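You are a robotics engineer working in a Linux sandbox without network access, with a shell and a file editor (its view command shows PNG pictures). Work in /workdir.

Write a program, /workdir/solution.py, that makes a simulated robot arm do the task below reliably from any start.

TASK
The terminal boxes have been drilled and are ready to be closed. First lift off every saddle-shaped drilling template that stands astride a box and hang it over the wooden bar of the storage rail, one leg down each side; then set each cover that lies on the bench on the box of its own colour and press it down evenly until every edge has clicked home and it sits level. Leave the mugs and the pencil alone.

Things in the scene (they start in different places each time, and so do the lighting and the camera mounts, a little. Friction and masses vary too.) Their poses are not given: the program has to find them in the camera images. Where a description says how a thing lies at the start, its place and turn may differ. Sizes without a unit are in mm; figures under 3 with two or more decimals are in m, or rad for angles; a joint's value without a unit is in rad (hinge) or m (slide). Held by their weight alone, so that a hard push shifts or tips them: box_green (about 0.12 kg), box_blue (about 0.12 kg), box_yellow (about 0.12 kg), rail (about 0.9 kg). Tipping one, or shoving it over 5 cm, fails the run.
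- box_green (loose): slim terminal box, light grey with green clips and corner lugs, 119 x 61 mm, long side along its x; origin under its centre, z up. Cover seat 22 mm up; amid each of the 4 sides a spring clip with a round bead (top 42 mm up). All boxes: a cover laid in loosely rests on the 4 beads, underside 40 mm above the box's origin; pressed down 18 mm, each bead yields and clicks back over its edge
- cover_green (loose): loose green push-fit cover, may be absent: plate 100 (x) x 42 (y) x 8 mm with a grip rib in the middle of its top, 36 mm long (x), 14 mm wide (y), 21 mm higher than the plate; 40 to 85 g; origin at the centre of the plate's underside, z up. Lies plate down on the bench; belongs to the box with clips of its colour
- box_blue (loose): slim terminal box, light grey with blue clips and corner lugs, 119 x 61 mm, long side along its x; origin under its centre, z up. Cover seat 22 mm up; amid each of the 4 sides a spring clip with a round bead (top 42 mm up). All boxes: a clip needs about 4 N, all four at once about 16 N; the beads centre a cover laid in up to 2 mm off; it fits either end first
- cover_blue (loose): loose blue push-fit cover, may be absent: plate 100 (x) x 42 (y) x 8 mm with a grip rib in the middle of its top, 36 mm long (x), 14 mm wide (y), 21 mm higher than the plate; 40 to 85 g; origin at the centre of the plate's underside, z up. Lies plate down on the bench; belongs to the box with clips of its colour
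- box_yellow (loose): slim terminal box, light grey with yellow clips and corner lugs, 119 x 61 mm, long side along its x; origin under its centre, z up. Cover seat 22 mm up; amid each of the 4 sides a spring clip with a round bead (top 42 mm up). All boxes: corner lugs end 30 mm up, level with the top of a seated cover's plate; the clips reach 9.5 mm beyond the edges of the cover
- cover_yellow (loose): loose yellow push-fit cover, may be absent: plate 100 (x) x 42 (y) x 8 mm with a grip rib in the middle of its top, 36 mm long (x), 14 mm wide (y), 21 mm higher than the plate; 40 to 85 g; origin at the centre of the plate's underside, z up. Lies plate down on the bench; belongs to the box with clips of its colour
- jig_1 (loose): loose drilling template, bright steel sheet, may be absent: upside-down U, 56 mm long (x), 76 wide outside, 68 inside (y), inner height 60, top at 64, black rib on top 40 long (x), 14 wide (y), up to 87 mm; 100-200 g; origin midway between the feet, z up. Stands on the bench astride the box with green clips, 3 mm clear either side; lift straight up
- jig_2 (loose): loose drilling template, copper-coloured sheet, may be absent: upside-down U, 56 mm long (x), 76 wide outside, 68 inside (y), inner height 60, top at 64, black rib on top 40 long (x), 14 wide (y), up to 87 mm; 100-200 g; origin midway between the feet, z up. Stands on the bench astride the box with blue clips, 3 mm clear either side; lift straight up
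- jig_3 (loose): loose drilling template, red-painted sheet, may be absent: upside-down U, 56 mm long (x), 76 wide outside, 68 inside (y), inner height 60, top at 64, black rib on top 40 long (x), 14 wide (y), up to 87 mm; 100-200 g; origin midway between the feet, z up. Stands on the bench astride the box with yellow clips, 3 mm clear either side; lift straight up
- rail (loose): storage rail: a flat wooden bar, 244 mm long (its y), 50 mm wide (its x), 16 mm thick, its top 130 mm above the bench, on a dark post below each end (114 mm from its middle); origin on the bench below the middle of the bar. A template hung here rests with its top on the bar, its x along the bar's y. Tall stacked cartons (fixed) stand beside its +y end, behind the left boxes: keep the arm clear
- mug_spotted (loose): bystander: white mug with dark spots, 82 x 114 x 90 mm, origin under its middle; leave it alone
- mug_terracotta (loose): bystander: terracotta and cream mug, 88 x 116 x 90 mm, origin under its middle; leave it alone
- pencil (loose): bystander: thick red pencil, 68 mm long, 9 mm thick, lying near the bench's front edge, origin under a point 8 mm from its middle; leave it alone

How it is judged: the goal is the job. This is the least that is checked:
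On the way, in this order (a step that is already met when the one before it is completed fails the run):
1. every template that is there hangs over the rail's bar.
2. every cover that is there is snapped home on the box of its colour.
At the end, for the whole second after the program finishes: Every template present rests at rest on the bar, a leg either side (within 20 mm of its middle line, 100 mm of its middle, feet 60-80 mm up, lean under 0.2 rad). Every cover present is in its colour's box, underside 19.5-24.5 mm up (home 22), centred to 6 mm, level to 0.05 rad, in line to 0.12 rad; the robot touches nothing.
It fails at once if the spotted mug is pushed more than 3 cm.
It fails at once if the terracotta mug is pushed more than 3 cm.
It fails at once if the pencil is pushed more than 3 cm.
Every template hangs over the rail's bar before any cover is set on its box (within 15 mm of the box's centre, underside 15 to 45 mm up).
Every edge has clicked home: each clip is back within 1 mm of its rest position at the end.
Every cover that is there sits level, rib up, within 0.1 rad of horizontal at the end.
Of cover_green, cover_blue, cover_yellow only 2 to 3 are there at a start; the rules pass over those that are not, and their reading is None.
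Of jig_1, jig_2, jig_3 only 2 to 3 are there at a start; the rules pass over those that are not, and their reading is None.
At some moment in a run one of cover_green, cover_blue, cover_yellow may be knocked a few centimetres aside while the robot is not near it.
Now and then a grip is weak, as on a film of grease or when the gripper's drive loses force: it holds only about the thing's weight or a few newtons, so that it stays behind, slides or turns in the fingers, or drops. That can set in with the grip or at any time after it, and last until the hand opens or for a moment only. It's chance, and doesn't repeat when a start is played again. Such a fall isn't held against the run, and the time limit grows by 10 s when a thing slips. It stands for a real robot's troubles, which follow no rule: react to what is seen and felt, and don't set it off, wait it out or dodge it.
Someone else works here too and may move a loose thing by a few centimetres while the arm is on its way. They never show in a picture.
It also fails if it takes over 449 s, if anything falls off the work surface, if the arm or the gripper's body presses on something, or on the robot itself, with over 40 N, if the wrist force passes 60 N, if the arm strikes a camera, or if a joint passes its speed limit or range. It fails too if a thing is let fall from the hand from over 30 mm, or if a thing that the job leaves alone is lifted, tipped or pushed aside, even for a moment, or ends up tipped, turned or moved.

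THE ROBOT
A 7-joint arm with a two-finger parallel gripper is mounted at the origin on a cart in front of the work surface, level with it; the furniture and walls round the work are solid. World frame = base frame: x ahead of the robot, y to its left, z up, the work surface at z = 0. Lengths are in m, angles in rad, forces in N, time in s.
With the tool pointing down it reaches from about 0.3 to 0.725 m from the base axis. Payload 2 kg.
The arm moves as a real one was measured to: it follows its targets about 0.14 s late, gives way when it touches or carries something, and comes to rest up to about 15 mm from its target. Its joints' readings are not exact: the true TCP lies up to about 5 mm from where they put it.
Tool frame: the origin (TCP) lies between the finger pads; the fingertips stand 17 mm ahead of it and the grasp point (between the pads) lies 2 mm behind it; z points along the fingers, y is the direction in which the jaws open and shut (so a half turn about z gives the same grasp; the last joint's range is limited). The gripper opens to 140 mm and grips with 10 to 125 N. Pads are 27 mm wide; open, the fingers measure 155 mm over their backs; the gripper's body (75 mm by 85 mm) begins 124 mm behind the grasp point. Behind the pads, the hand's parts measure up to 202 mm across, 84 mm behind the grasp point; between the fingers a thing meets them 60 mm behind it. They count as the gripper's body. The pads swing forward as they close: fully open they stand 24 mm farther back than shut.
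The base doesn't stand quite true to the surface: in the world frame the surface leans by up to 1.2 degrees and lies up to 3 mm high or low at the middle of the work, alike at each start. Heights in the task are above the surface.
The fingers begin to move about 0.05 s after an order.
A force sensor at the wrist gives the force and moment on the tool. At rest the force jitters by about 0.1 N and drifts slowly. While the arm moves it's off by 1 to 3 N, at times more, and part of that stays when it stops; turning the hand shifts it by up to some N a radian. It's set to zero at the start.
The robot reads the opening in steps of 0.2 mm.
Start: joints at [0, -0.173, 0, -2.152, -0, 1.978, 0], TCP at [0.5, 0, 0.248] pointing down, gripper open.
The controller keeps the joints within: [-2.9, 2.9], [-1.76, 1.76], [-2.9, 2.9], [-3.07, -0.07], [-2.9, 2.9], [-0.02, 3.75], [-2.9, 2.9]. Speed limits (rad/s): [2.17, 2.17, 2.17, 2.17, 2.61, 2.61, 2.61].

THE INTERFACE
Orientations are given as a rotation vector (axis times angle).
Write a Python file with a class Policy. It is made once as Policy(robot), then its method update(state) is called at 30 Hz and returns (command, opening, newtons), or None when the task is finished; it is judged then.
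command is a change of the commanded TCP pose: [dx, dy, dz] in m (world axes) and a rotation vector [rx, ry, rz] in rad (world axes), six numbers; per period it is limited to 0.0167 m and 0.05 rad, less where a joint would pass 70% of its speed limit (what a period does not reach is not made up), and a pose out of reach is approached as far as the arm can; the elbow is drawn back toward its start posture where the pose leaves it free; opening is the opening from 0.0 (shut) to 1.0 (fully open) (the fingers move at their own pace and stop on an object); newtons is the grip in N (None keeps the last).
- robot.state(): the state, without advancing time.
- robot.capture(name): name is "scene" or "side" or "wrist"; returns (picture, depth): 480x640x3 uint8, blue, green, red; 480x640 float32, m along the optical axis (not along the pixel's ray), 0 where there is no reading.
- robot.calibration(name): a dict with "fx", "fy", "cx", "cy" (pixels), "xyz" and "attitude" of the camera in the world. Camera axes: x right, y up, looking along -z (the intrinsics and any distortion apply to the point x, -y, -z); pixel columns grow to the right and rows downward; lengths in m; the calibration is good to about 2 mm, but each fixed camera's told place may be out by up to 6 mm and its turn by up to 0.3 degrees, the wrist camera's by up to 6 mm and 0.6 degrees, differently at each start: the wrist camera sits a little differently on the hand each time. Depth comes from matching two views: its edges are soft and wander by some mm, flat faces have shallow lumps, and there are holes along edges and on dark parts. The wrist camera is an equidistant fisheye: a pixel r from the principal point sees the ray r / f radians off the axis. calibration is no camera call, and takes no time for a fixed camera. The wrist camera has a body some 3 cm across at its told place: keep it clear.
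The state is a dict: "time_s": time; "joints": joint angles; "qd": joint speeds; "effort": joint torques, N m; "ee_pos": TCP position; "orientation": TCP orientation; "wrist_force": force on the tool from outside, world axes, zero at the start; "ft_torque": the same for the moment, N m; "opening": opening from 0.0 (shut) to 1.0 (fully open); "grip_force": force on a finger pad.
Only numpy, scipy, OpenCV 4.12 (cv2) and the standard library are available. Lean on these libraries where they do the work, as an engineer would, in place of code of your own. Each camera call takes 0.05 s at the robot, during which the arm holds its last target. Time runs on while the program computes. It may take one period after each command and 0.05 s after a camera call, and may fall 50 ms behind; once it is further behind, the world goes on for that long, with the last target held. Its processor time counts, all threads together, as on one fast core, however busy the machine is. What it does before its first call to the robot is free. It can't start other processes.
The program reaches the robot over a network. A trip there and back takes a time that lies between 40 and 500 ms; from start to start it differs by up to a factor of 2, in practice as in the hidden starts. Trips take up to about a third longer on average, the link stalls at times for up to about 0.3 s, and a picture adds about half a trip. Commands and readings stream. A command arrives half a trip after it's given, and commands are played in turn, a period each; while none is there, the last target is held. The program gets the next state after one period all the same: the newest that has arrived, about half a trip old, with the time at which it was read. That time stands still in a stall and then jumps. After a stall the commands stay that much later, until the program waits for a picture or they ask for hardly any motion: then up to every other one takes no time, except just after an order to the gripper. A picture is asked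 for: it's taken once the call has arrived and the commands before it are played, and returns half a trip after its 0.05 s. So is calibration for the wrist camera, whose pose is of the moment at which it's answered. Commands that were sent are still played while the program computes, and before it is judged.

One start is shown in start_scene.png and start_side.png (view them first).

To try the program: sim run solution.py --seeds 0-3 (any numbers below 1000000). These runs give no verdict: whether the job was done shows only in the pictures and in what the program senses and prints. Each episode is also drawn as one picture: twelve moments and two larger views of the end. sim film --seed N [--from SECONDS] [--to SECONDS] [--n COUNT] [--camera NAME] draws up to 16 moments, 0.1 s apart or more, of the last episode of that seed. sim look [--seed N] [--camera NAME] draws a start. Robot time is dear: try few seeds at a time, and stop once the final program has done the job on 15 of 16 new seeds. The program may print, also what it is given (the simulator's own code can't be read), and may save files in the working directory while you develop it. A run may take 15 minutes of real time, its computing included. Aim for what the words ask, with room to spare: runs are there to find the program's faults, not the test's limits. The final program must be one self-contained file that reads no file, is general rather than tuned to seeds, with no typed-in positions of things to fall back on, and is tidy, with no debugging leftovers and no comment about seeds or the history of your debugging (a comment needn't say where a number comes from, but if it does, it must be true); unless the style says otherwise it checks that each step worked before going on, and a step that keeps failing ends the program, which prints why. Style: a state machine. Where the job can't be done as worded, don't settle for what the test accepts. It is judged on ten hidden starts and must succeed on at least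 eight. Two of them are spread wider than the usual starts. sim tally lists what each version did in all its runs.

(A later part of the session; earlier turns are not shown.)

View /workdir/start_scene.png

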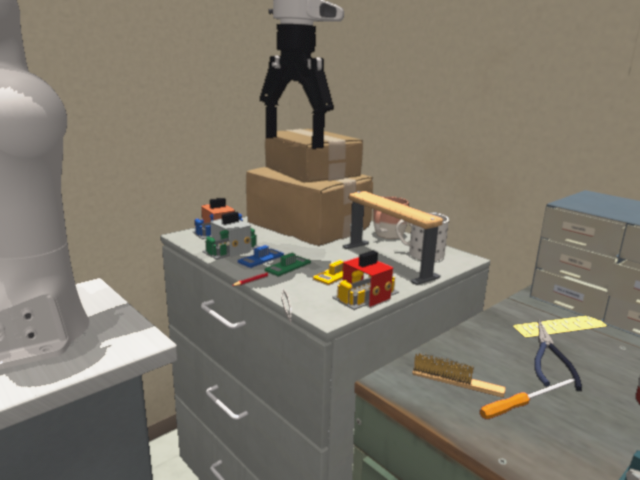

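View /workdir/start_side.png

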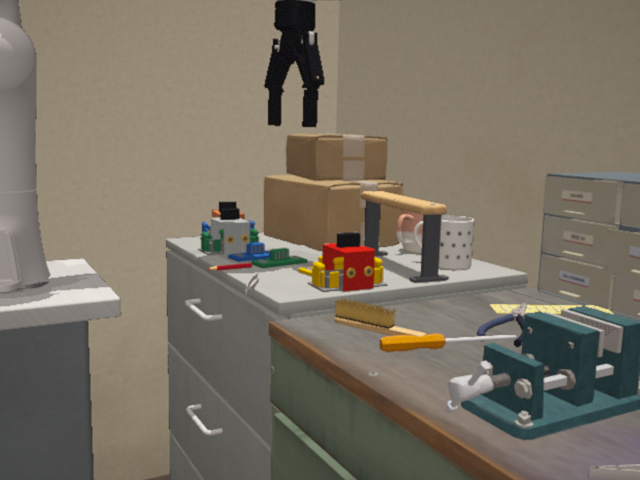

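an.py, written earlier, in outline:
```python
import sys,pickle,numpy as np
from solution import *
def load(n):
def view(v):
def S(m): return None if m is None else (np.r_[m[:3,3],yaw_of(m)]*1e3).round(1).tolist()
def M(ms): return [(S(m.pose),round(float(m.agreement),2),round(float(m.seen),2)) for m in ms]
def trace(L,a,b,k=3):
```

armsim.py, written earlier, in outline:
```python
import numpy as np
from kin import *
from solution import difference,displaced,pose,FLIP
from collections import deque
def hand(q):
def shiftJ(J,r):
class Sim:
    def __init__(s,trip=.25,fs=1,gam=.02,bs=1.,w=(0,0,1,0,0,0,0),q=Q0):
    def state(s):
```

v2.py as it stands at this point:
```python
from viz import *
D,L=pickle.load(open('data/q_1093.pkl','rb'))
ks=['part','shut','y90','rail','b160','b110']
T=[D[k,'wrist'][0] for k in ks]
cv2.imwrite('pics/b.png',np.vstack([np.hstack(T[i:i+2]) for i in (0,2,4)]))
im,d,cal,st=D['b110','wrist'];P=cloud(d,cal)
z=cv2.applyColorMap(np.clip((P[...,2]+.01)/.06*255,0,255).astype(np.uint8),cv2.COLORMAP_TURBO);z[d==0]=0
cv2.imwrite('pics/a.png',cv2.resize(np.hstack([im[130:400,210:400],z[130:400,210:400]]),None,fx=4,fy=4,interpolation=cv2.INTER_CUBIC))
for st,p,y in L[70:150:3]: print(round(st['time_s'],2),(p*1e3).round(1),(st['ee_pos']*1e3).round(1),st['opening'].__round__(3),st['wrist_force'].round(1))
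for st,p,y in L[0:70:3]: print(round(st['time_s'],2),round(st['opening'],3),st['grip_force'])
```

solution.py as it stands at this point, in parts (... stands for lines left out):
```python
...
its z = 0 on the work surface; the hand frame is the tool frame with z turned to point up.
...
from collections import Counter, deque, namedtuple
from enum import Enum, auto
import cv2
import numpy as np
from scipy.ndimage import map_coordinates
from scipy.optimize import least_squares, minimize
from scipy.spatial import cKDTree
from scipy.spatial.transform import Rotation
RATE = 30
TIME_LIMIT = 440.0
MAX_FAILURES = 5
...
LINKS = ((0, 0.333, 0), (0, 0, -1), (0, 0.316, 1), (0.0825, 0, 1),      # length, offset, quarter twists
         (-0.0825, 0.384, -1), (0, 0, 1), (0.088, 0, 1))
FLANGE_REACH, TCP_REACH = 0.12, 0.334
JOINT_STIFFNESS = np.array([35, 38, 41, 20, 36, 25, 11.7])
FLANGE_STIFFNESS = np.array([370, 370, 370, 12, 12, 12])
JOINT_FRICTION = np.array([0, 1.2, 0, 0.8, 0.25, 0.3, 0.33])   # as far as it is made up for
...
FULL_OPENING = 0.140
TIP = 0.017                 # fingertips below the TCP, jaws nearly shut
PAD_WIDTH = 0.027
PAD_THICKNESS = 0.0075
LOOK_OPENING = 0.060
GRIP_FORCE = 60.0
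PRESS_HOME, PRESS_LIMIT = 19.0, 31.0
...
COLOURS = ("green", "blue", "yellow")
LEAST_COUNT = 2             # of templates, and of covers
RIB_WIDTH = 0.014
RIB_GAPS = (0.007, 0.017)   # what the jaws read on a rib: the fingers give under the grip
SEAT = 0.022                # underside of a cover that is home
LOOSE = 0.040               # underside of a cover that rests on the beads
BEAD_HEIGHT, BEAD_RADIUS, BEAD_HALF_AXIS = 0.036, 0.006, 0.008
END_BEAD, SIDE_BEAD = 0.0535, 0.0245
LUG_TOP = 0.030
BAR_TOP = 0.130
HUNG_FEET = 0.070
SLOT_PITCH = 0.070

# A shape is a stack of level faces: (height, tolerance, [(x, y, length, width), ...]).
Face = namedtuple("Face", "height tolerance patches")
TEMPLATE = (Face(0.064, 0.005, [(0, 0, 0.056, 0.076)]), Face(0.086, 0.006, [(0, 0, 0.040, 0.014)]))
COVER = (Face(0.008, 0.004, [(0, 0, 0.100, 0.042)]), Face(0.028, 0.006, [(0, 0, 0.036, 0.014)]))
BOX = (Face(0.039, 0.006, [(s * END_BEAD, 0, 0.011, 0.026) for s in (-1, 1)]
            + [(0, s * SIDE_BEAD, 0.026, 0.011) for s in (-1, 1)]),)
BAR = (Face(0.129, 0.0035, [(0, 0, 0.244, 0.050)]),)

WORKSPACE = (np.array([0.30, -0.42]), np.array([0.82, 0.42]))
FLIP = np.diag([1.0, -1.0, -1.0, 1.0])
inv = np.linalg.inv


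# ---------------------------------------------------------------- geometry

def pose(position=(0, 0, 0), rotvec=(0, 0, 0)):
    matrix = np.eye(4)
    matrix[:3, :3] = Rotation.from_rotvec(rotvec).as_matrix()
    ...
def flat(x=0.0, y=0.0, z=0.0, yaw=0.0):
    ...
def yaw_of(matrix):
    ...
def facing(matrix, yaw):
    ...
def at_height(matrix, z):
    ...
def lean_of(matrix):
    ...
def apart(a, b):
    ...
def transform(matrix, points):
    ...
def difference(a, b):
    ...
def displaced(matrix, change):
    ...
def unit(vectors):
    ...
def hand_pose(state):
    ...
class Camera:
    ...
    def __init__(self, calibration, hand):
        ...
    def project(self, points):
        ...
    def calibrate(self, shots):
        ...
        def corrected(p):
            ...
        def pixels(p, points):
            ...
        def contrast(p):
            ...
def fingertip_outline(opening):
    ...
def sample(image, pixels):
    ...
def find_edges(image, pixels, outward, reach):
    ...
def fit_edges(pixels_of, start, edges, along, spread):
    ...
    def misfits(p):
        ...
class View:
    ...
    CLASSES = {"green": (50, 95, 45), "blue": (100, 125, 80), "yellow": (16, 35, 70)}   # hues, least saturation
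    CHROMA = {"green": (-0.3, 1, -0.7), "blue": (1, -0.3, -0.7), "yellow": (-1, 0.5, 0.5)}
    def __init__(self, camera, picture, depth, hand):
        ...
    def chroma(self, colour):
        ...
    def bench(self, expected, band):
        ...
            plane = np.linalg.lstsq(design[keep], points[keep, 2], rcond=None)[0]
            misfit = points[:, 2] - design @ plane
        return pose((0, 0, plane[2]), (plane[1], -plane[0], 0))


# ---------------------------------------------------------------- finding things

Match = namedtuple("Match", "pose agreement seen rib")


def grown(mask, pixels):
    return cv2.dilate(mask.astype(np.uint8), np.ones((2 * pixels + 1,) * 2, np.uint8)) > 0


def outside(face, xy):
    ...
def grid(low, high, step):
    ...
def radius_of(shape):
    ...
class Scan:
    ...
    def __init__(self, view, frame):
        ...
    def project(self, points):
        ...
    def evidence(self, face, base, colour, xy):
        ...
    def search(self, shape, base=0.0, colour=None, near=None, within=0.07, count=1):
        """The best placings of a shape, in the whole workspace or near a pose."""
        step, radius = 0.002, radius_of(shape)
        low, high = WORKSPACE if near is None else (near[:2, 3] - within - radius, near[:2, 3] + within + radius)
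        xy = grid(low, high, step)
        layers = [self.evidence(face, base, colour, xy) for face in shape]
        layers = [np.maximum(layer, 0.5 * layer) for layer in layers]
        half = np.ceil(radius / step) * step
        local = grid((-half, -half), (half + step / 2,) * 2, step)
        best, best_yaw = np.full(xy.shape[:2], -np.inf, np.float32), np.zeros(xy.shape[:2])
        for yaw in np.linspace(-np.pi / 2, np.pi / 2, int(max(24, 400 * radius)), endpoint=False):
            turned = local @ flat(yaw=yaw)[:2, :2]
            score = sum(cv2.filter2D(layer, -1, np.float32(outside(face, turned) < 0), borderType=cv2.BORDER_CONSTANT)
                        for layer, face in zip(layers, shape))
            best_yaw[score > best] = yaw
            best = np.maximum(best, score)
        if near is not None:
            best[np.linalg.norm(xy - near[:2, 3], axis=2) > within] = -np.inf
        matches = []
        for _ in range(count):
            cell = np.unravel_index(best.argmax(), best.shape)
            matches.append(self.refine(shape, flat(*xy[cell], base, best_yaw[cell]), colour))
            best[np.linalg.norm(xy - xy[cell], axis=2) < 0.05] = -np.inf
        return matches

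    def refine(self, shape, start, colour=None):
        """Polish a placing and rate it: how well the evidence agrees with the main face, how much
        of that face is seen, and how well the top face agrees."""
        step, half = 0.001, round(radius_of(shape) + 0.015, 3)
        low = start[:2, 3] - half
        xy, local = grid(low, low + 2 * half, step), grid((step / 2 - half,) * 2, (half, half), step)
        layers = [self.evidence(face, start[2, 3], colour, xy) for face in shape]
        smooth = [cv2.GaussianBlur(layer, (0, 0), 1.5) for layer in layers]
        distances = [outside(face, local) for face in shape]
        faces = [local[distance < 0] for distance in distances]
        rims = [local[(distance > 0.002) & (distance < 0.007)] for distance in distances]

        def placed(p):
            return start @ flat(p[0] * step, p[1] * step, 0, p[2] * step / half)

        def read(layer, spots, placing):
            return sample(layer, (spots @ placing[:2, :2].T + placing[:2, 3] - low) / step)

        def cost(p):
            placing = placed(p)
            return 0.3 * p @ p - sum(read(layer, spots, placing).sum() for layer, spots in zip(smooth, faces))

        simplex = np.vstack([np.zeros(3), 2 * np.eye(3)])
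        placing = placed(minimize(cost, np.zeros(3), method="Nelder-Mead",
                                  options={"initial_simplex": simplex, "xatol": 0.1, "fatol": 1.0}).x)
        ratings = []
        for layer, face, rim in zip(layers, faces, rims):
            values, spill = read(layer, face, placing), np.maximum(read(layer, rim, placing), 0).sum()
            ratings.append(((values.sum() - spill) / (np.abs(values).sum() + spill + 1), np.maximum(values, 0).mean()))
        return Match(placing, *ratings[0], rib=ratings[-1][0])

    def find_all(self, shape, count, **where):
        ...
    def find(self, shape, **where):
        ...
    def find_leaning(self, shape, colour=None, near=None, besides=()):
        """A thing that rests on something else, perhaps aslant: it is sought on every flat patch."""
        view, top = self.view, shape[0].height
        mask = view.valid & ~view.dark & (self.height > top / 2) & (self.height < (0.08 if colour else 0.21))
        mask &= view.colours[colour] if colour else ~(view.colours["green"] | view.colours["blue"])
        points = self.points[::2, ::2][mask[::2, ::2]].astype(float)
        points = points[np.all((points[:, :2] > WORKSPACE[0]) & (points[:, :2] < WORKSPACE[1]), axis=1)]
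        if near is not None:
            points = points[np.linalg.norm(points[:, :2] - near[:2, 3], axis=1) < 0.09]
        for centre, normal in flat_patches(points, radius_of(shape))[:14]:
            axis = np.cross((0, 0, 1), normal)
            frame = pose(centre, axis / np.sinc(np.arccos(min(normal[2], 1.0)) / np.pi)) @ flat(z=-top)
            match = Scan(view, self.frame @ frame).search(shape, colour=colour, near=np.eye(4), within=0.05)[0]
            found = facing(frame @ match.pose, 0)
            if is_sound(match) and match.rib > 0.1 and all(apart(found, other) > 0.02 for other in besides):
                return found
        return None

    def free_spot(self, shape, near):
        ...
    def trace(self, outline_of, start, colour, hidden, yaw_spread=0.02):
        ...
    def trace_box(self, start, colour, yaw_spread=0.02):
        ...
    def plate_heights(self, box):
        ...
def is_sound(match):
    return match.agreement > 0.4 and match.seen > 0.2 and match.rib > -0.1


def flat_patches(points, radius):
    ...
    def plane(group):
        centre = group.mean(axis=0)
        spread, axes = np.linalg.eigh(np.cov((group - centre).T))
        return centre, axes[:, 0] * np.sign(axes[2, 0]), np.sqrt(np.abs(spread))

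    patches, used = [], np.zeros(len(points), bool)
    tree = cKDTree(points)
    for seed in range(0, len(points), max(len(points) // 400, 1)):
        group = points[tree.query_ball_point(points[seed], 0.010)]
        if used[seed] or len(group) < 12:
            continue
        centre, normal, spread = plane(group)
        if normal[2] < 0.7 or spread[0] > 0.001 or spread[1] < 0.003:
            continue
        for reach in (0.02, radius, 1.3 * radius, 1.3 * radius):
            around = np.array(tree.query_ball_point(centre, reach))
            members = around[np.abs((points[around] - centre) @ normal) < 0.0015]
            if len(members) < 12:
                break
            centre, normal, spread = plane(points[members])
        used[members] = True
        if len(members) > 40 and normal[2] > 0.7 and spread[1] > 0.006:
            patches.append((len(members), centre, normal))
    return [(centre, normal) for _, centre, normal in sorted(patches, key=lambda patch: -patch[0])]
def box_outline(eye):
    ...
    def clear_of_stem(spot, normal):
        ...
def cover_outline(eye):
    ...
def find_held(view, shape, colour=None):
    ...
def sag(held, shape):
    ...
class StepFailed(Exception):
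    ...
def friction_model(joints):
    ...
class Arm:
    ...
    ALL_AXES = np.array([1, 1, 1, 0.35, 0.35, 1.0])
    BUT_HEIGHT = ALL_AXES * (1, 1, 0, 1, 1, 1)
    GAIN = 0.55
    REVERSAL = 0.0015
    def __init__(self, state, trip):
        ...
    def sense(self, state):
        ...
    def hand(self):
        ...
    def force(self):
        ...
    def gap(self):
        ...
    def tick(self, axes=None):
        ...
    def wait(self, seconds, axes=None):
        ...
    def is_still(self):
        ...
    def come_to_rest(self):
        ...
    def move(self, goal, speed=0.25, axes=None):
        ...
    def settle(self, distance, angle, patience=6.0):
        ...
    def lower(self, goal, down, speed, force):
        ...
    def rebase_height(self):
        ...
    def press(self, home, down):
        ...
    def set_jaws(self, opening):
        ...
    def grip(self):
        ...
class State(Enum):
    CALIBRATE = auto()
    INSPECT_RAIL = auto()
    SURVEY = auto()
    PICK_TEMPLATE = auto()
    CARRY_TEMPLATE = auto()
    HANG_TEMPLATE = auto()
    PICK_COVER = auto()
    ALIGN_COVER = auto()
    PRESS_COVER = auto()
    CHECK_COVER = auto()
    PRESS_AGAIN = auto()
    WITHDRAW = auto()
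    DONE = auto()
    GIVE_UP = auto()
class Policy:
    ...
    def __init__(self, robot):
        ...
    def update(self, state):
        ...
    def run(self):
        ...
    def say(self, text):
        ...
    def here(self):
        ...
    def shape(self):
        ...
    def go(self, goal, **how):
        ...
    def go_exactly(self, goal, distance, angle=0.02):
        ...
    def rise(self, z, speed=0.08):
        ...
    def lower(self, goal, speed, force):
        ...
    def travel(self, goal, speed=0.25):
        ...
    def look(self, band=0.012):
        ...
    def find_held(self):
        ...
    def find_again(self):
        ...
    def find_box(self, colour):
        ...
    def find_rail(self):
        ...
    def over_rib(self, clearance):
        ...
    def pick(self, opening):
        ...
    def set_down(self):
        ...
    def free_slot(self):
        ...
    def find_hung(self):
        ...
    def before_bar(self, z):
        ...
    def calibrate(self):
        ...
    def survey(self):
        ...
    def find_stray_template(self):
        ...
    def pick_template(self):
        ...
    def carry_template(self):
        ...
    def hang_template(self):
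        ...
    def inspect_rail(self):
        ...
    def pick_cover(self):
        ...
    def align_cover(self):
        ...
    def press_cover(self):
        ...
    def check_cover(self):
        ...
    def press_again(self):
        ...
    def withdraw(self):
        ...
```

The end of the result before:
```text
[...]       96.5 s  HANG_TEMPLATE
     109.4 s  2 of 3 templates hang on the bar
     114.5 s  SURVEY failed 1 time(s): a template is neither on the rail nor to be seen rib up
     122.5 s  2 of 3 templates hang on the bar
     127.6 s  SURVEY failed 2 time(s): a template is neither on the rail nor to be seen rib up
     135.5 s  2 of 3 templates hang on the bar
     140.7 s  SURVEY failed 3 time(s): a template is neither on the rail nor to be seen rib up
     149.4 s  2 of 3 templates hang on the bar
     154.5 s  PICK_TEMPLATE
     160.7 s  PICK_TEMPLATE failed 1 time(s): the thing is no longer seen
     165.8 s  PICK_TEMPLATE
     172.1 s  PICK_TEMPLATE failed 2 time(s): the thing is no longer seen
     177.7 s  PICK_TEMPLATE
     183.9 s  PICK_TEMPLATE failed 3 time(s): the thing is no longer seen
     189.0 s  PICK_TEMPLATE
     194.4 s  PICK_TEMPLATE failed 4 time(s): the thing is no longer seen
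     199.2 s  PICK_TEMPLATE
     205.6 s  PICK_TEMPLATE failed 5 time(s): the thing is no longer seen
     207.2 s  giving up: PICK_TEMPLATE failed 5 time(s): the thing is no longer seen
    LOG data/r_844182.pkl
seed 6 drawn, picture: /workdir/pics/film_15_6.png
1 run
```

```bash
cd /workdir; cat > t6.py <<'E'
from an import *
o=[]
for n,ts in ((398759,(25,46,50,120,124,130)),(844182,(28,74,79,149,154,160))):
    L,V,T=load(n)
    for t in ts:
        v=min(V,key=lambda v:abs(v['t']-t));im=v['im'].copy();cv2.putText(im,'%.1f %s'%(v['t'],v['last'][:30]),(5,20),0,.7,(0,0,255),2);o.append(im[:400]);print(v['t'],S(v['thing']),lean_of(v['thing']))
cv2.imwrite('pics/a.png',np.vstack([np.hstack(o[i:i+3]) for i in range(0,12,3)]))
E
python3 t6.py
```

View /workdir/pics/a.png

```text
25.1 [489.5, -195.2, 0.0, -10.1] 0.0
46.2417 [478.9, 138.9, 0.0, -35.3] 1.4901161193847656e-08
50.4667 [478.9, 138.9, 0.0, -35.3] 1.4901161193847656e-08
120.5333 [437.0, 235.1, 0.0, 39.0] 1.4901161193847656e-08
124.7667 [437.0, 235.1, 0.0, 39.0] 1.4901161193847656e-08
129.9167 [629.6, 55.3, 79.2, 108.8] 0.12189473461466804
28.675 [507.5, -207.2, 0.0, -43.9] 1.4901161193847656e-08
74.575 [429.6, 135.9, 0.0, -8.3] 0.0
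79.6833 [429.6, 135.9, 0.0, -8.3] 0.0
149.375 [433.5, 242.5, 0.0, -47.2] 0.0
154.5 [433.5, 242.5, 0.0, -47.2] 0.0
160.7083 [641.8, -134.7, 72.8, 481.6] 0.4812760979859704
```

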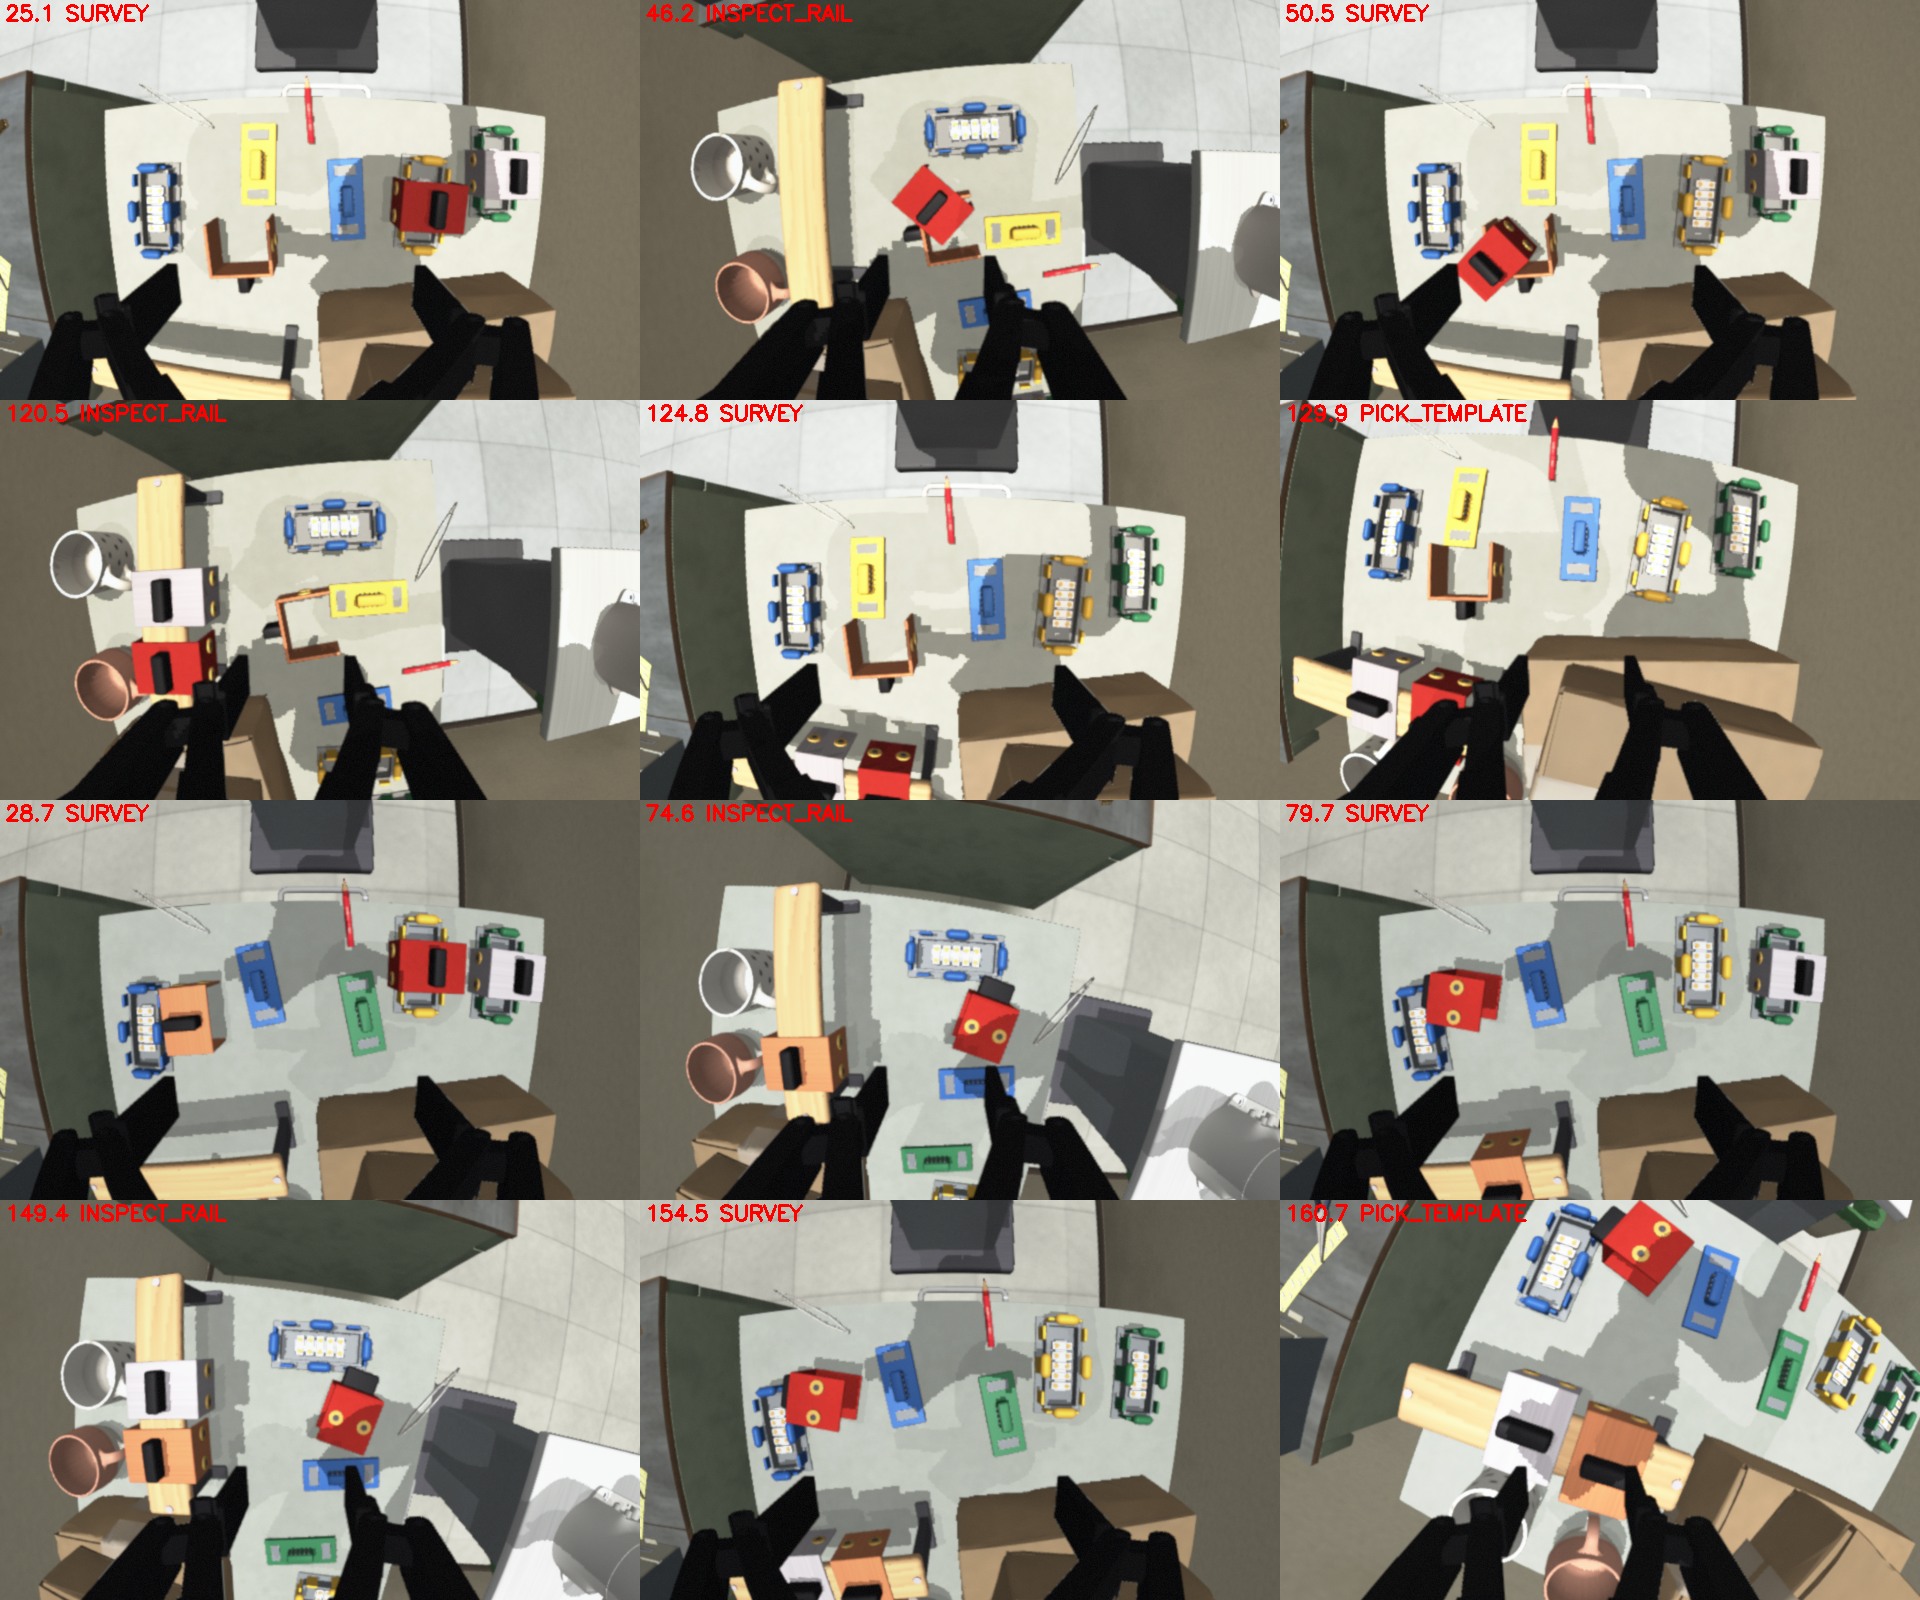

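```bash
cd /workdir; python3 - <<'E'
s=open('solution.py').read()
def rep(a,b):
    global s
    assert s.count(a)==1,a
    s=s.replace(a,b)
rep('"pose agreement seen rib")','"pose agreement seen rib_agreement rib_seen")')
rep("return Match(placing, *ratings[0], rib=ratings[-1][0])","return Match(placing, *ratings[0], *ratings[-1])")
rep('''Polish a placing and rate it: how well the evidence agrees with the main face, how much
        of that face is seen, and how well the top face agrees.''','''Polish a placing and rate it: for the main face and for the rib, how well the evidence
        agrees and how much of the face is seen.''')
rep("match.rib > -0.1","match.rib_agreement > -0.1")
rep('''            if is_sound(match) and match.rib > 0.1 and all(apart(found, other) > 0.02 for other in besides):
''','''            if DEBUG: print('      ',(found[:3,3]*1e3).round(),round(lean_of(found),2),np.round(match[1:],2))
            if (match.agreement > 0.55 and match.seen > 0.3 and match.rib_agreement > 0.3 and match.rib_seen > 0.3
                    and all(apart(found, other) > 0.045 for other in besides)):
''')
open('solution.py','w').write(s)
E
cat > t7.py <<'E'
import solution;solution.DEBUG=1
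from an import *
import time
for n,ts in ((398759,(46,50,55,58,120,124,130,134)),(844182,(28,33,74,79,149,154,160,165))):
    L,V,T=load(n)
    for t in ts:
        v=min(V,key=lambda v:abs(v['t']-t));w,s=view(v);print(v['t'],v['last']);t0=time.process_time();print('  ->',S(s.find_leaning(TEMPLATE)),time.process_time()-t0)
E
python3 t7.py | awk '{ if ($0 ~ /^       /) { if ($0 !~ /\[ *-[01]\.[0-9] +[0-9. -]+\]$/) print } else print }' | head -150
```

```text
46.2417 INSPECT_RAIL
       [ 664.0 -211.0   67.0] 0.01 [ 0.6  0.8 -1.0  0.0]
       [ 664.0 -207.0   67.0] 0.01 [ 0.6  0.8 -1.0  0.0]
       [ 674.0 -115.0   67.0] 0.01 [ 0.6  0.8 -1.0  0.0]
       [675.0 -88.0  67.0] 0.01 [ 0.6  0.8 -1.0  0.0]
       [ 664.0 -211.0   67.0] 0.01 [ 0.6  0.8 -1.0  0.0]
       [ 665.0 -209.0   67.0] 0.02 [ 0.6  0.8 -1.0  0.0]
       [675.0 -89.0  67.0] 0.01 [ 0.6  0.8 -1.0  0.0]
       [673.0 -88.0  67.0] 0.03 [ 0.6  0.8 -1.0  0.0]
       [ 661.0 -207.0   67.0] 0.04 [ 0.6  0.8 -1.0  0.0]
       [672.0 -89.0  67.0] 0.05 [ 0.6  0.8 -1.0  0.0]
       [ 547.0 -112.0    0.0] 0.0 [0.8 0.7 0.8 0.8]
  -> [547.3, -112.0, 0.5, 741.4] 0.8180718199999999
50.4667 SURVEY
       [680.0 -91.0  67.0] 0.03 [ 0.8  0.6 -1.0  0.0]
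       [636.0  48.0  79.0] 0.06 [ 0.9  0.5 -0.8  0.1]
       [682.0 -91.0  67.0] 0.05 [ 0.8  0.5 -1.0  0.0]
       [ 546.0 -110.0    0.0] 0.01 [0.9 0.6 0.9 0.9]
  -> [546.4, -110.3, 0.2, 746.8] 0.2918895600000002
54.2417 PICK_TEMPLATE
       [ 662.0 -216.0   67.0] 0.0 [ 0.8  0.8 -1.0  0.0]
       [ 662.0 -216.0   67.0] 0.0 [ 0.8  0.8 -1.0  0.0]
       [ 547.0 -113.0    0.0] 0.01 [0.9 0.7 0.9 0.8]
  -> [546.9, -112.7, 0.3, 751.1] 0.23188749000000008
56.4167 PICK_TEMPLATE
       [ 662.0 -209.0   67.0] 0.01 [ 0.7  0.8 -1.0  0.0]
       [ 663.0 -210.0   67.0] 0.02 [ 0.6  0.8 -1.0  0.0]
       [ 547.0 -112.0    0.0] 0.01 [0.9 0.5 0.8 0.8]
  -> [547.2, -112.4, 0.4, 751.4] 0.23103542
120.5333 INSPECT_RAIL
       [ 665.0 -198.0   67.0] 0.02 [ 0.6  0.8 -1.0  0.0]
       [ 663.0 -139.0   71.0] 0.01 [0.8 0.7 0.9 0.9]
  -> [662.5, -138.5, 70.9, 1441.3] 0.15457546999999972
124.7667 SURVEY
       [666.0 -84.0  71.0] 0.02 [ 0.6  0.6 -0.9  0.0]
       [636.0  48.0  79.0] 0.05 [ 0.9  0.5 -0.8  0.1]
       [627.0  56.0  79.0] 0.09 [ 0.9  0.5 -0.6  0.1]
       [631.0  58.0  80.0] 0.16 [ 0.9  0.5 -0.6  0.1]
       [616.0 237.0  80.0] 0.08 [ 1.0  0.3 -1.0  0.0]
       [687.0 -69.0  76.0] 0.33 [ 0.9  0.4 -0.8  0.0]
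       [620.0 236.0  82.0] 0.14 [ 1.0  0.3 -1.0  0.0]
  -> None 0.50615627
129.9167 PICK_TEMPLATE
       [609.0 228.0  79.0] 0.08 [ 0.9  0.8 -0.9  0.1]
       [609.0 229.0  78.0] 0.07 [ 0.9  0.8 -0.9  0.1]
       [609.0 228.0  79.0] 0.08 [ 0.9  0.8 -0.9  0.1]
       [609.0 229.0  78.0] 0.07 [ 0.9  0.8 -0.9  0.1]
       [610.0 228.0  79.0] 0.09 [ 0.9  0.8 -0.9  0.1]
       [ 662.0 -137.0   71.0] 0.0 [0.8 0.7 0.9 0.8]
  -> [662.1, -136.8, 70.7, 1486.8] 0.43801612000000034
134.1667 SURVEY
       [667.0 -81.0  71.0] 0.02 [ 0.7  0.6 -0.9  0.0]
       [666.0 -82.0  71.0] 0.02 [ 0.7  0.6 -0.9  0.0]
       [625.0  56.0  78.0] 0.05 [ 0.9  0.5 -0.6  0.1]
       [629.0  58.0  80.0] 0.13 [ 0.9  0.5 -0.6  0.1]
       [608.0 226.0  80.0] 0.09 [ 0.9  0.2 -0.9  0.0]
       [616.0 228.0  85.0] 0.24 [ 0.9  0.2 -1.0  0.0]
       [ 652.0 -258.0   68.0] 0.03 [0.9 0.2 0.0 0.0]
  -> None 0.49953527
28.675 SURVEY
       [643.0 -66.0  66.0] 0.01 [ 0.6  0.8 -1.0  0.0]
       [643.0 -66.0  66.0] 0.02 [ 0.6  0.8 -1.0  0.0]
       [642.0 -66.0  66.0] 0.01 [ 0.6  0.8 -1.0  0.0]
       [641.0 -65.0  66.0] 0.01 [ 0.7  0.8 -1.0  0.0]
       [ 488.0 -133.0    0.0] 0.01 [0.8 0.7 0.8 0.8]
  -> [487.8, -132.5, 0.4, -1483.3] 0.37110651999999966
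33.25 PICK_TEMPLATE
       [ 664.0 -206.0   66.0] 0.0 [ 0.6  0.9 -1.0  0.0]
       [ 658.0 -171.0   66.0] 0.0 [ 0.6  0.9 -1.0  0.0]
       [ 664.0 -204.0   66.0] 0.0 [ 0.6  0.9 -1.0  0.0]
       [ 664.0 -207.0   66.0] 0.0 [ 0.6  0.9 -1.0  0.0]
       [ 659.0 -181.0   67.0] 0.01 [ 0.6  0.9 -1.0  0.0]
       [ 655.0 -150.0   66.0] 0.0 [ 0.6  0.9 -1.0  0.0]
       [ 662.0 -193.0   67.0] 0.02 [ 0.6  0.9 -1.0  0.0]
       [ 489.0 -133.0    0.0] 0.0 [0.9 0.7 0.8 0.7]
  -> [488.7, -133.0, 0.3, -1517.9] 0.5880412999999995
74.575 INSPECT_RAIL
       [ 655.0 -140.0   66.0] 0.0 [ 0.6  0.8 -1.0  0.0]
       [ 654.0 -138.0   67.0] 0.0 [ 0.6  0.8 -1.0  0.0]
       [ 654.0 -140.0   67.0] 0.0 [ 0.6  0.8 -1.0  0.0]
       [ 658.0 -159.0   66.0] 0.01 [ 0.6  0.8 -1.0  0.0]
       [652.0 -87.0  71.0] 0.01 [0.8 0.7 0.9 0.8]
  -> [652.2, -86.5, 70.5, -1403.2] 0.3669752699999993
79.6833 SURVEY
       [645.0 -78.0  70.0] 0.1 [ 0.6  0.7 -0.2  0.4]
       [ 465.0 -142.0   13.0] 0.01 [ 0.6  0.7 -1.0  0.0]
       [636.0  47.0  79.0] 0.05 [ 0.9  0.6 -0.8  0.1]
       [635.0  48.0  79.0] 0.04 [ 0.9  0.6 -0.8  0.1]
       [650.0 -85.0  71.0] 0.01 [0.7 0.6 0.9 0.9]
  -> [650.2, -84.8, 70.6, -1397.6] 0.3812028499999993
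149.375 INSPECT_RAIL
       [653.0 -87.0  70.0] 0.0 [0.7 0.7 0.9 0.9]
  -> [652.6, -87.2, 70.4, -1392.7] 0.09479901000000002
154.5 SURVEY
       [651.0 -85.0  70.0] 0.01 [0.7 0.6 0.9 0.9]
  -> [650.5, -85.1, 70.4, -1374.8] 0.09376358000000007
160.7083 PICK_TEMPLATE
       [ 654.0 -152.0   71.0] 0.0 [0.8 0.7 0.9 0.8]
  -> [654.2, -152.2, 70.5, -1457.0] 0.10295820999999972
165.8417 SURVEY
       [644.0 -98.0  70.0] 0.02 [ 0.6  0.8 -0.4  0.3]
       [ 465.0 -142.0   12.0] 0.02 [ 0.5  0.7 -1.0  0.0]
       [ 465.0 -142.0   12.0] 0.02 [ 0.5  0.7 -1.0  0.0]
       [636.0  47.0  79.0] 0.05 [ 0.9  0.6 -0.8  0.1]
       [ 466.0 -134.0   13.0] 0.05 [ 0.5  0.7 -1.0  0.0]
       [632.0  59.0  81.0] 0.22 [ 0.7  0.4 -0.1  0.1]
       [645.0 -99.0  67.0] 0.02 [ 0.6  0.7 -0.3  0.4]
       [645.0 -98.0  67.0] 0.02 [ 0.6  0.7 -0.3  0.4]
       [608.0 227.0  78.0] 0.07 [ 0.9  0.3 -0.9  0.0]
       [664.0 -94.0  75.0] 0.32 [ 0.1  0.3 -0.9  0.0]
  -> None 0.7161113600000002
```

```bash
cd /workdir; python3 - <<'E'
s=open('solution.py').read()
def rep(a,b):
    global s
    assert s.count(a)==1,a
    s=s.replace(a,b)
rep("            if DEBUG: print('      ',(found[:3,3]*1e3).round(),round(lean_of(found),2),np.round(match[1:],2))\n","")
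rep('''        used[members] = True
        if len(members) > 40 and normal[2] > 0.7 and spread[1] > 0.006:
            patches.append((len(members), centre, normal))
''','''        if len(members) > 40 and normal[2] > 0.7 and spread[1] > 0.006 and used[members].mean() < 0.5:
            patches.append((len(members), centre, normal))
        used[members] = True
''')
rep('''0.244, 0.050)]),)
''','''0.244, 0.050)]),)
# A toppled template, with x pointing from its feet to its rib.
ON_SIDE = (Face(0.076, 0.007, [(0, 0, 0.064, 0.056)]), Face(0.046, 0.007, [(0.0435, 0, 0.023, 0.040)]))
ON_END = (Face(0.052, 0.012, [(0.030, 0, 0.006, 0.076), (0, -0.036, 0.064, 0.006), (0, 0.036, 0.064, 0.006)]),
          Face(0.048, 0.008, [(0.0435, 0, 0.023, 0.014)]))
''')
rep('''        for yaw in np.linspace(-np.pi / 2, np.pi / 2, int(max(24, 400 * radius)), endpoint=False):
''','''        sweep = np.pi if shape in (ON_SIDE, ON_END) else np.pi / 2
        for yaw in np.arange(-sweep, sweep, min(0.13, 0.008 / radius)):
''')
open('solution.py','w').write(s)
E
cat > t7.py <<'E'
from an import *
import solution as So
for n,ts in ((398759,(4,25,120,124,130,134)),(844182,(4,28,74,79,149,154,160,165))):
    L,V,T=load(n)
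    for t in ts:
        v=min(V,key=lambda v:abs(v['t']-t));w,s=view(v);print(round(v['t']),v['last'][:6],[(nm,S(m.pose),np.round(m[1:],2).tolist()) for nm,sh in(('side',ON_SIDE),('end',ON_END)) for m in s.search(sh)])
E
python3 t7.py; cat > t8.py <<'E'
from armsim import *
from solution import flat
np.set_printoptions(suppress=True,linewidth=200,precision=2)
def path(G):
    q=Q0.copy();lo=q.copy();hi=q.copy();cur=hand(q)[0];vm=0
    for g in G:
        d=difference(g,cur);n=int(30*max(1.57*np.linalg.norm(d[3:])/.6,1))
        for a in (1-np.cos(np.linspace(0,np.pi,n)))/2:
            H,J=hand(q);Ji=np.linalg.pinv(J);dq=Ji@difference(displaced(cur,a*d),H)+(np.eye(7)-Ji@J)@(np.array([0,0,1,0,0,0,0])*(Q0-q))*.02;q=q+dq;lo=np.minimum(lo,q);hi=np.maximum(hi,q);vm=max(vm,abs(dq).max()*30)
        cur=g
    T=np.eye(4);O=[]
    for (a,d,al),t in zip(DH,q):
        ca,sa,c,s=np.cos(al),np.sin(al),np.cos(t),np.sin(t)
        T=T@np.array([[c,-s,0,a],[s*ca,c*ca,-sa,-sa*d],[s*sa,c*sa,ca,ca*d],[0,0,0,1]]);O.append(T[:3,3])
    m=min((lo-[-2.9,-1.76,-2.9,-3.07,-2.9,-.02,-2.9]).min(),([2.9,1.76,2.9,-.07,2.9,3.75,2.9]-hi).min())
    return q,round(m,2),round(vm,2),O[4],O[6]
for az in (-135,-115,-100):
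  for x,y in ((.45,-.15),(.55,-.15),(.45,0),(.52,0),(.48,.1)):
    for up in (1,0):
        psi=np.radians(az+180);yaw=psi-np.pi*up
        R1=flat(x,y,.15,psi)@pose(rotvec=(0,-np.radians(68),0))@flat(yaw=np.pi*up)
        print(az,x,y,up,*path([flat(x,y,.15,yaw/2),flat(x,y,.15,yaw),R1,flat(z=-.085)@R1]))
E
python3 t8.py
```

```text
4 SURVEY [('side', [614.1, 73.7, 0.0, 1795.1], [0.6499999761581421, 0.10999999940395355, 0.28999999165534973, 0.07000000029802322]), ('end', [494.9, -196.6, 0.0, 3124.9], [0.2199999988079071, 0.6000000238418579, -0.9800000190734863, 0.009999999776482582])]
25 SURVEY [('side', [613.1, 73.8, 0.0, -1560.7], [0.3400000035762787, 0.10000000149011612, 0.3700000047683716, 0.11999999731779099]), ('end', [531.2, -77.7, 0.0, 60.7], [0.7699999809265137, 0.8299999833106995, 0.3499999940395355, 0.7599999904632568])]
121 INSPEC [('side', [739.8, -46.3, 0.0, 238.7], [0.30000001192092896, 0.1899999976158142, -0.5099999904632568, 0.009999999776482582]), ('end', [532.4, -80.8, 0.0, 66.3], [0.6299999952316284, 0.6499999761581421, 0.27000001072883606, 0.6700000166893005])]
125 SURVEY [('side', [613.9, 71.8, 0.0, 1791.4], [0.6299999952316284, 0.10999999940395355, 0.25999999046325684, 0.07999999821186066]), ('end', [530.7, -78.2, 0.0, 77.4], [0.7400000095367432, 0.8399999737739563, 0.17000000178813934, 0.7300000190734863])]
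130 PICK_T [('side', [782.0, -175.3, 0.0, -1347.9], [0.07999999821186066, 0.10000000149011612, -0.3400000035762787, 0.10999999940395355]), ('end', [531.7, -78.1, 0.0, 85.7], [0.6899999976158142, 0.7799999713897705, 0.41999998688697815, 0.75])]
134 SURVEY [('side', [613.2, 82.0, 0.0, 1789.8], [0.6200000047683716, 0.10000000149011612, 0.12999999523162842, 0.05999999865889549]), ('end', [530.6, -78.9, 0.0, 76.1], [0.8199999928474426, 0.8700000047683716, 0.3499999940395355, 0.6700000166893005])]
4 SURVEY [('side', [773.0, -41.6, 0.0, 1121.8], [0.6800000071525574, 0.23000000417232513, -0.3400000035762787, 0.09000000357627869]), ('end', [440.5, 244.5, 0.0, -3140.9], [0.20000000298023224, 0.6299999952316284, -0.7300000190734863, 0.14000000059604645])]
29 SURVEY [('side', [716.7, -156.1, 0.0, 1158.4], [0.4399999976158142, 0.18000000715255737, 0.3400000035762787, 0.20000000298023224]), ('end', [489.9, -131.6, 0.0, -1450.2], [0.3400000035762787, 0.5799999833106995, -0.6299999952316284, 0.14000000059604645])]
75 INSPEC [('side', [466.3, -138.7, 0.0, -1753.9], [0.9300000071525574, 0.8899999856948853, 0.8199999928474426, 0.800000011920929]), ('end', [774.7, -153.6, 0.0, -650.6], [0.07000000029802322, 0.6600000262260437, -0.05999999865889549, 0.23999999463558197])]
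80 SURVEY [('side', [464.6, -139.5, 0.0, -1744.8], [0.8999999761581421, 0.8700000047683716, 0.38999998569488525, 0.17000000178813934]), ('end', [440.5, 245.5, 0.0, 3141.5], [0.20000000298023224, 0.6800000071525574, -0.8500000238418579, 0.07999999821186066])]
149 INSPEC [('side', [465.8, -138.8, 0.0, -1753.3], [0.9399999976158142, 0.8999999761581421, 0.8799999952316284, 0.8100000023841858]), ('end', [776.6, -153.2, 0.0, -415.5], [0.05999999865889549, 0.6100000143051147, -0.029999999329447746, 0.30000001192092896])]
154 SURVEY [('side', [465.0, -138.9, 0.0, -1752.6], [0.8299999833106995, 0.8500000238418579, 0.41999998688697815, 0.1899999976158142]), ('end', [789.1, -38.5, 0.0, 2757.9], [0.14000000059604645, 0.38999998569488525, -0.10000000149011612, 0.5899999737739563])]
161 PICK_T [('side', [466.5, -138.3, 0.0, -1748.6], [0.8799999952316284, 0.8700000047683716, 0.7400000095367432, 0.5299999713897705]), ('end', [633.9, 44.3, 0.0, -1470.1], [0.6000000238418579, 0.44999998807907104, -0.4000000059604645, 0.14000000059604645])]
166 SURVEY [('side', [464.7, -138.9, 0.0, -1745.9], [0.8700000047683716, 0.8399999737739563, 0.36000001430511475, 0.1899999976158142]), ('end', [789.0, -39.7, 0.0, 2750.8], [0.15000000596046448, 0.38999998569488525, -0.1599999964237213, 0.5400000214576721])]
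-135 0.45 -0.15 1 [-0.72  0.37 -0.23 -2.42  1.33  1.8   0.34] 0.51 0.9 [ 0.23 -0.33  0.27] [ 0.23 -0.37  0.19]
-135 0.45 -0.15 0 [-0.65  0.38 -0.3  -2.42  1.34  1.78 -2.8 ] 0.1 1.11 [ 0.23 -0.33  0.27] [ 0.23 -0.37  0.19]
-135 0.55 -0.15 1 [-0.7   0.48 -0.08 -2.23  1.43  1.89  0.46] 0.75 0.92 [ 0.32 -0.32  0.26] [ 0.33 -0.37  0.19]
-135 0.55 -0.15 0 [-0.7   0.48 -0.08 -2.23  1.43  1.89 -2.68] 0.22 1.1 [ 0.32 -0.32  0.26] [ 0.33 -0.37  0.19]
-135 0.45 0 1 [-0.12  0.22 -0.52 -2.74  1.66  1.88  0.23] 0.21 1.16 [ 0.24 -0.18  0.27] [ 0.23 -0.22  0.19]
-135 0.45 0 0 [ 0.11  0.26 -0.74 -2.75  1.69  1.81 -2.9 ] -0.0 1.15 [ 0.24 -0.18  0.27] [ 0.23 -0.22  0.19]
-135 0.52 0 1 [-0.28  0.29 -0.25 -2.58  1.73  1.95  0.31] 0.41 1.24 [ 0.3  -0.18  0.27] [ 0.3  -0.22  0.19]
-135 0.52 0 0 [-0.27  0.29 -0.26 -2.58  1.74  1.94 -2.83] 0.07 1.25 [ 0.3  -0.18  0.27] [ 0.3  -0.22  0.19]
-135 0.48 0.1 1 [ 0.19  0.18 -0.48 -2.8   2.    1.97  0.22] 0.2 1.75 [ 0.27 -0.08  0.27] [ 0.26 -0.12  0.19]
-135 0.48 0.1 0 [ 0.24  0.18 -0.52 -2.8   2.01  1.96 -2.92] -0.02 1.77 [ 0.27 -0.08  0.27] [ 0.26 -0.12  0.19]
-115 0.45 -0.15 1 [-0.79  0.54 -0.13 -2.1   1.02  1.65  0.42] 0.67 0.68 [ 0.3  -0.39  0.26] [ 0.32 -0.43  0.19]
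-115 0.45 -0.15 0 [-0.75  0.55 -0.18 -2.1   1.04  1.63 -2.73] 0.17 0.94 [ 0.3  -0.39  0.26] [ 0.32 -0.43  0.19]
-115 0.55 -0.15 1 [-0.76  0.67 -0.03 -1.87  1.09  1.69  0.56] 0.92 0.65 [ 0.39 -0.39  0.26] [ 0.42 -0.43  0.19]
-115 0.55 -0.15 0 [-0.76  0.67 -0.02 -1.87  1.09  1.69 -2.58] 0.32 0.93 [ 0.39 -0.39  0.26] [ 0.42 -0.43  0.19]
-115 0.45 0 1 [-0.41  0.36 -0.25 -2.46  1.28  1.79  0.32] 0.45 0.86 [ 0.31 -0.24  0.27] [ 0.32 -0.28  0.19]
-115 0.45 0 0 [-0.35  0.36 -0.32 -2.46  1.29  1.76 -2.83] 0.07 0.89 [ 0.31 -0.24  0.27] [ 0.32 -0.28  0.19]
-115 0.52 0 1 [-0.45  0.45 -0.13 -2.29  1.32  1.82  0.42] 0.66 0.87 [ 0.37 -0.24  0.26] [ 0.39 -0.28  0.19]
-115 0.52 0 0 [-0.44  0.45 -0.14 -2.29  1.33  1.82 -2.73] 0.17 0.87 [ 0.37 -0.24  0.26] [ 0.39 -0.28  0.19]
-115 0.48 0.1 1 [-0.15  0.31 -0.25 -2.54  1.53  1.88  0.32] 0.43 1.04 [ 0.34 -0.14  0.27] [ 0.35 -0.18  0.19]
-115 0.48 0.1 0 [-0.12  0.31 -0.27 -2.54  1.53  1.87 -2.82] 0.08 1.05 [ 0.34 -0.14  0.27] [ 0.35 -0.18  0.19]
-100 0.45 -0.15 1 [-0.79  0.68 -0.08 -1.83  0.84  1.51  0.45] 0.68 0.61 [ 0.36 -0.42  0.26] [ 0.4  -0.45  0.19]
-100 0.45 -0.15 0 [-0.75  0.69 -0.12 -1.83  0.86  1.49 -2.7 ] 0.2 0.88 [ 0.36 -0.42  0.26] [ 0.4  -0.45  0.19]
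-100 0.55 -0.15 1 [-0.75  0.85 -0.   -1.53  0.9   1.5   0.62] 0.91 0.61 [ 0.45 -0.42  0.26] [ 0.5  -0.45  0.19]
-100 0.55 -0.15 0 [-0.76  0.85  0.01 -1.53  0.89  1.5  -2.52] 0.38 0.87 [ 0.45 -0.42  0.26] [ 0.5  -0.45  0.19]
-100 0.45 0 1 [-0.48  0.48 -0.16 -2.22  1.05  1.68  0.37] 0.58 0.71 [ 0.37 -0.27  0.27] [ 0.4  -0.3   0.19]
-100 0.45 0 0 [-0.42  0.48 -0.21 -2.22  1.07  1.66 -2.78] 0.12 0.75 [ 0.37 -0.27  0.27] [ 0.4  -0.3   0.19]
-100 0.52 0 1 [-0.49  0.58 -0.07 -2.03  1.08  1.69  0.48] 0.8 0.69 [ 0.43 -0.27  0.26] [ 0.47 -0.3   0.19]
-100 0.52 0 0 [-0.48  0.58 -0.08 -2.03  1.08  1.69 -2.66] 0.24 0.69 [ 0.43 -0.27  0.26] [ 0.47 -0.3   0.19]
-100 0.48 0.1 1 [-0.26  0.43 -0.15 -2.31  1.25  1.79  0.39] 0.61 0.83 [ 0.4  -0.17  0.27] [ 0.43 -0.2   0.19]
-100 0.48 0.1 0 [-0.23  0.43 -0.17 -2.31  1.26  1.78 -2.75] 0.15 0.84 [ 0.4  -0.17  0.27] [ 0.43 -0.2   0.19]
```

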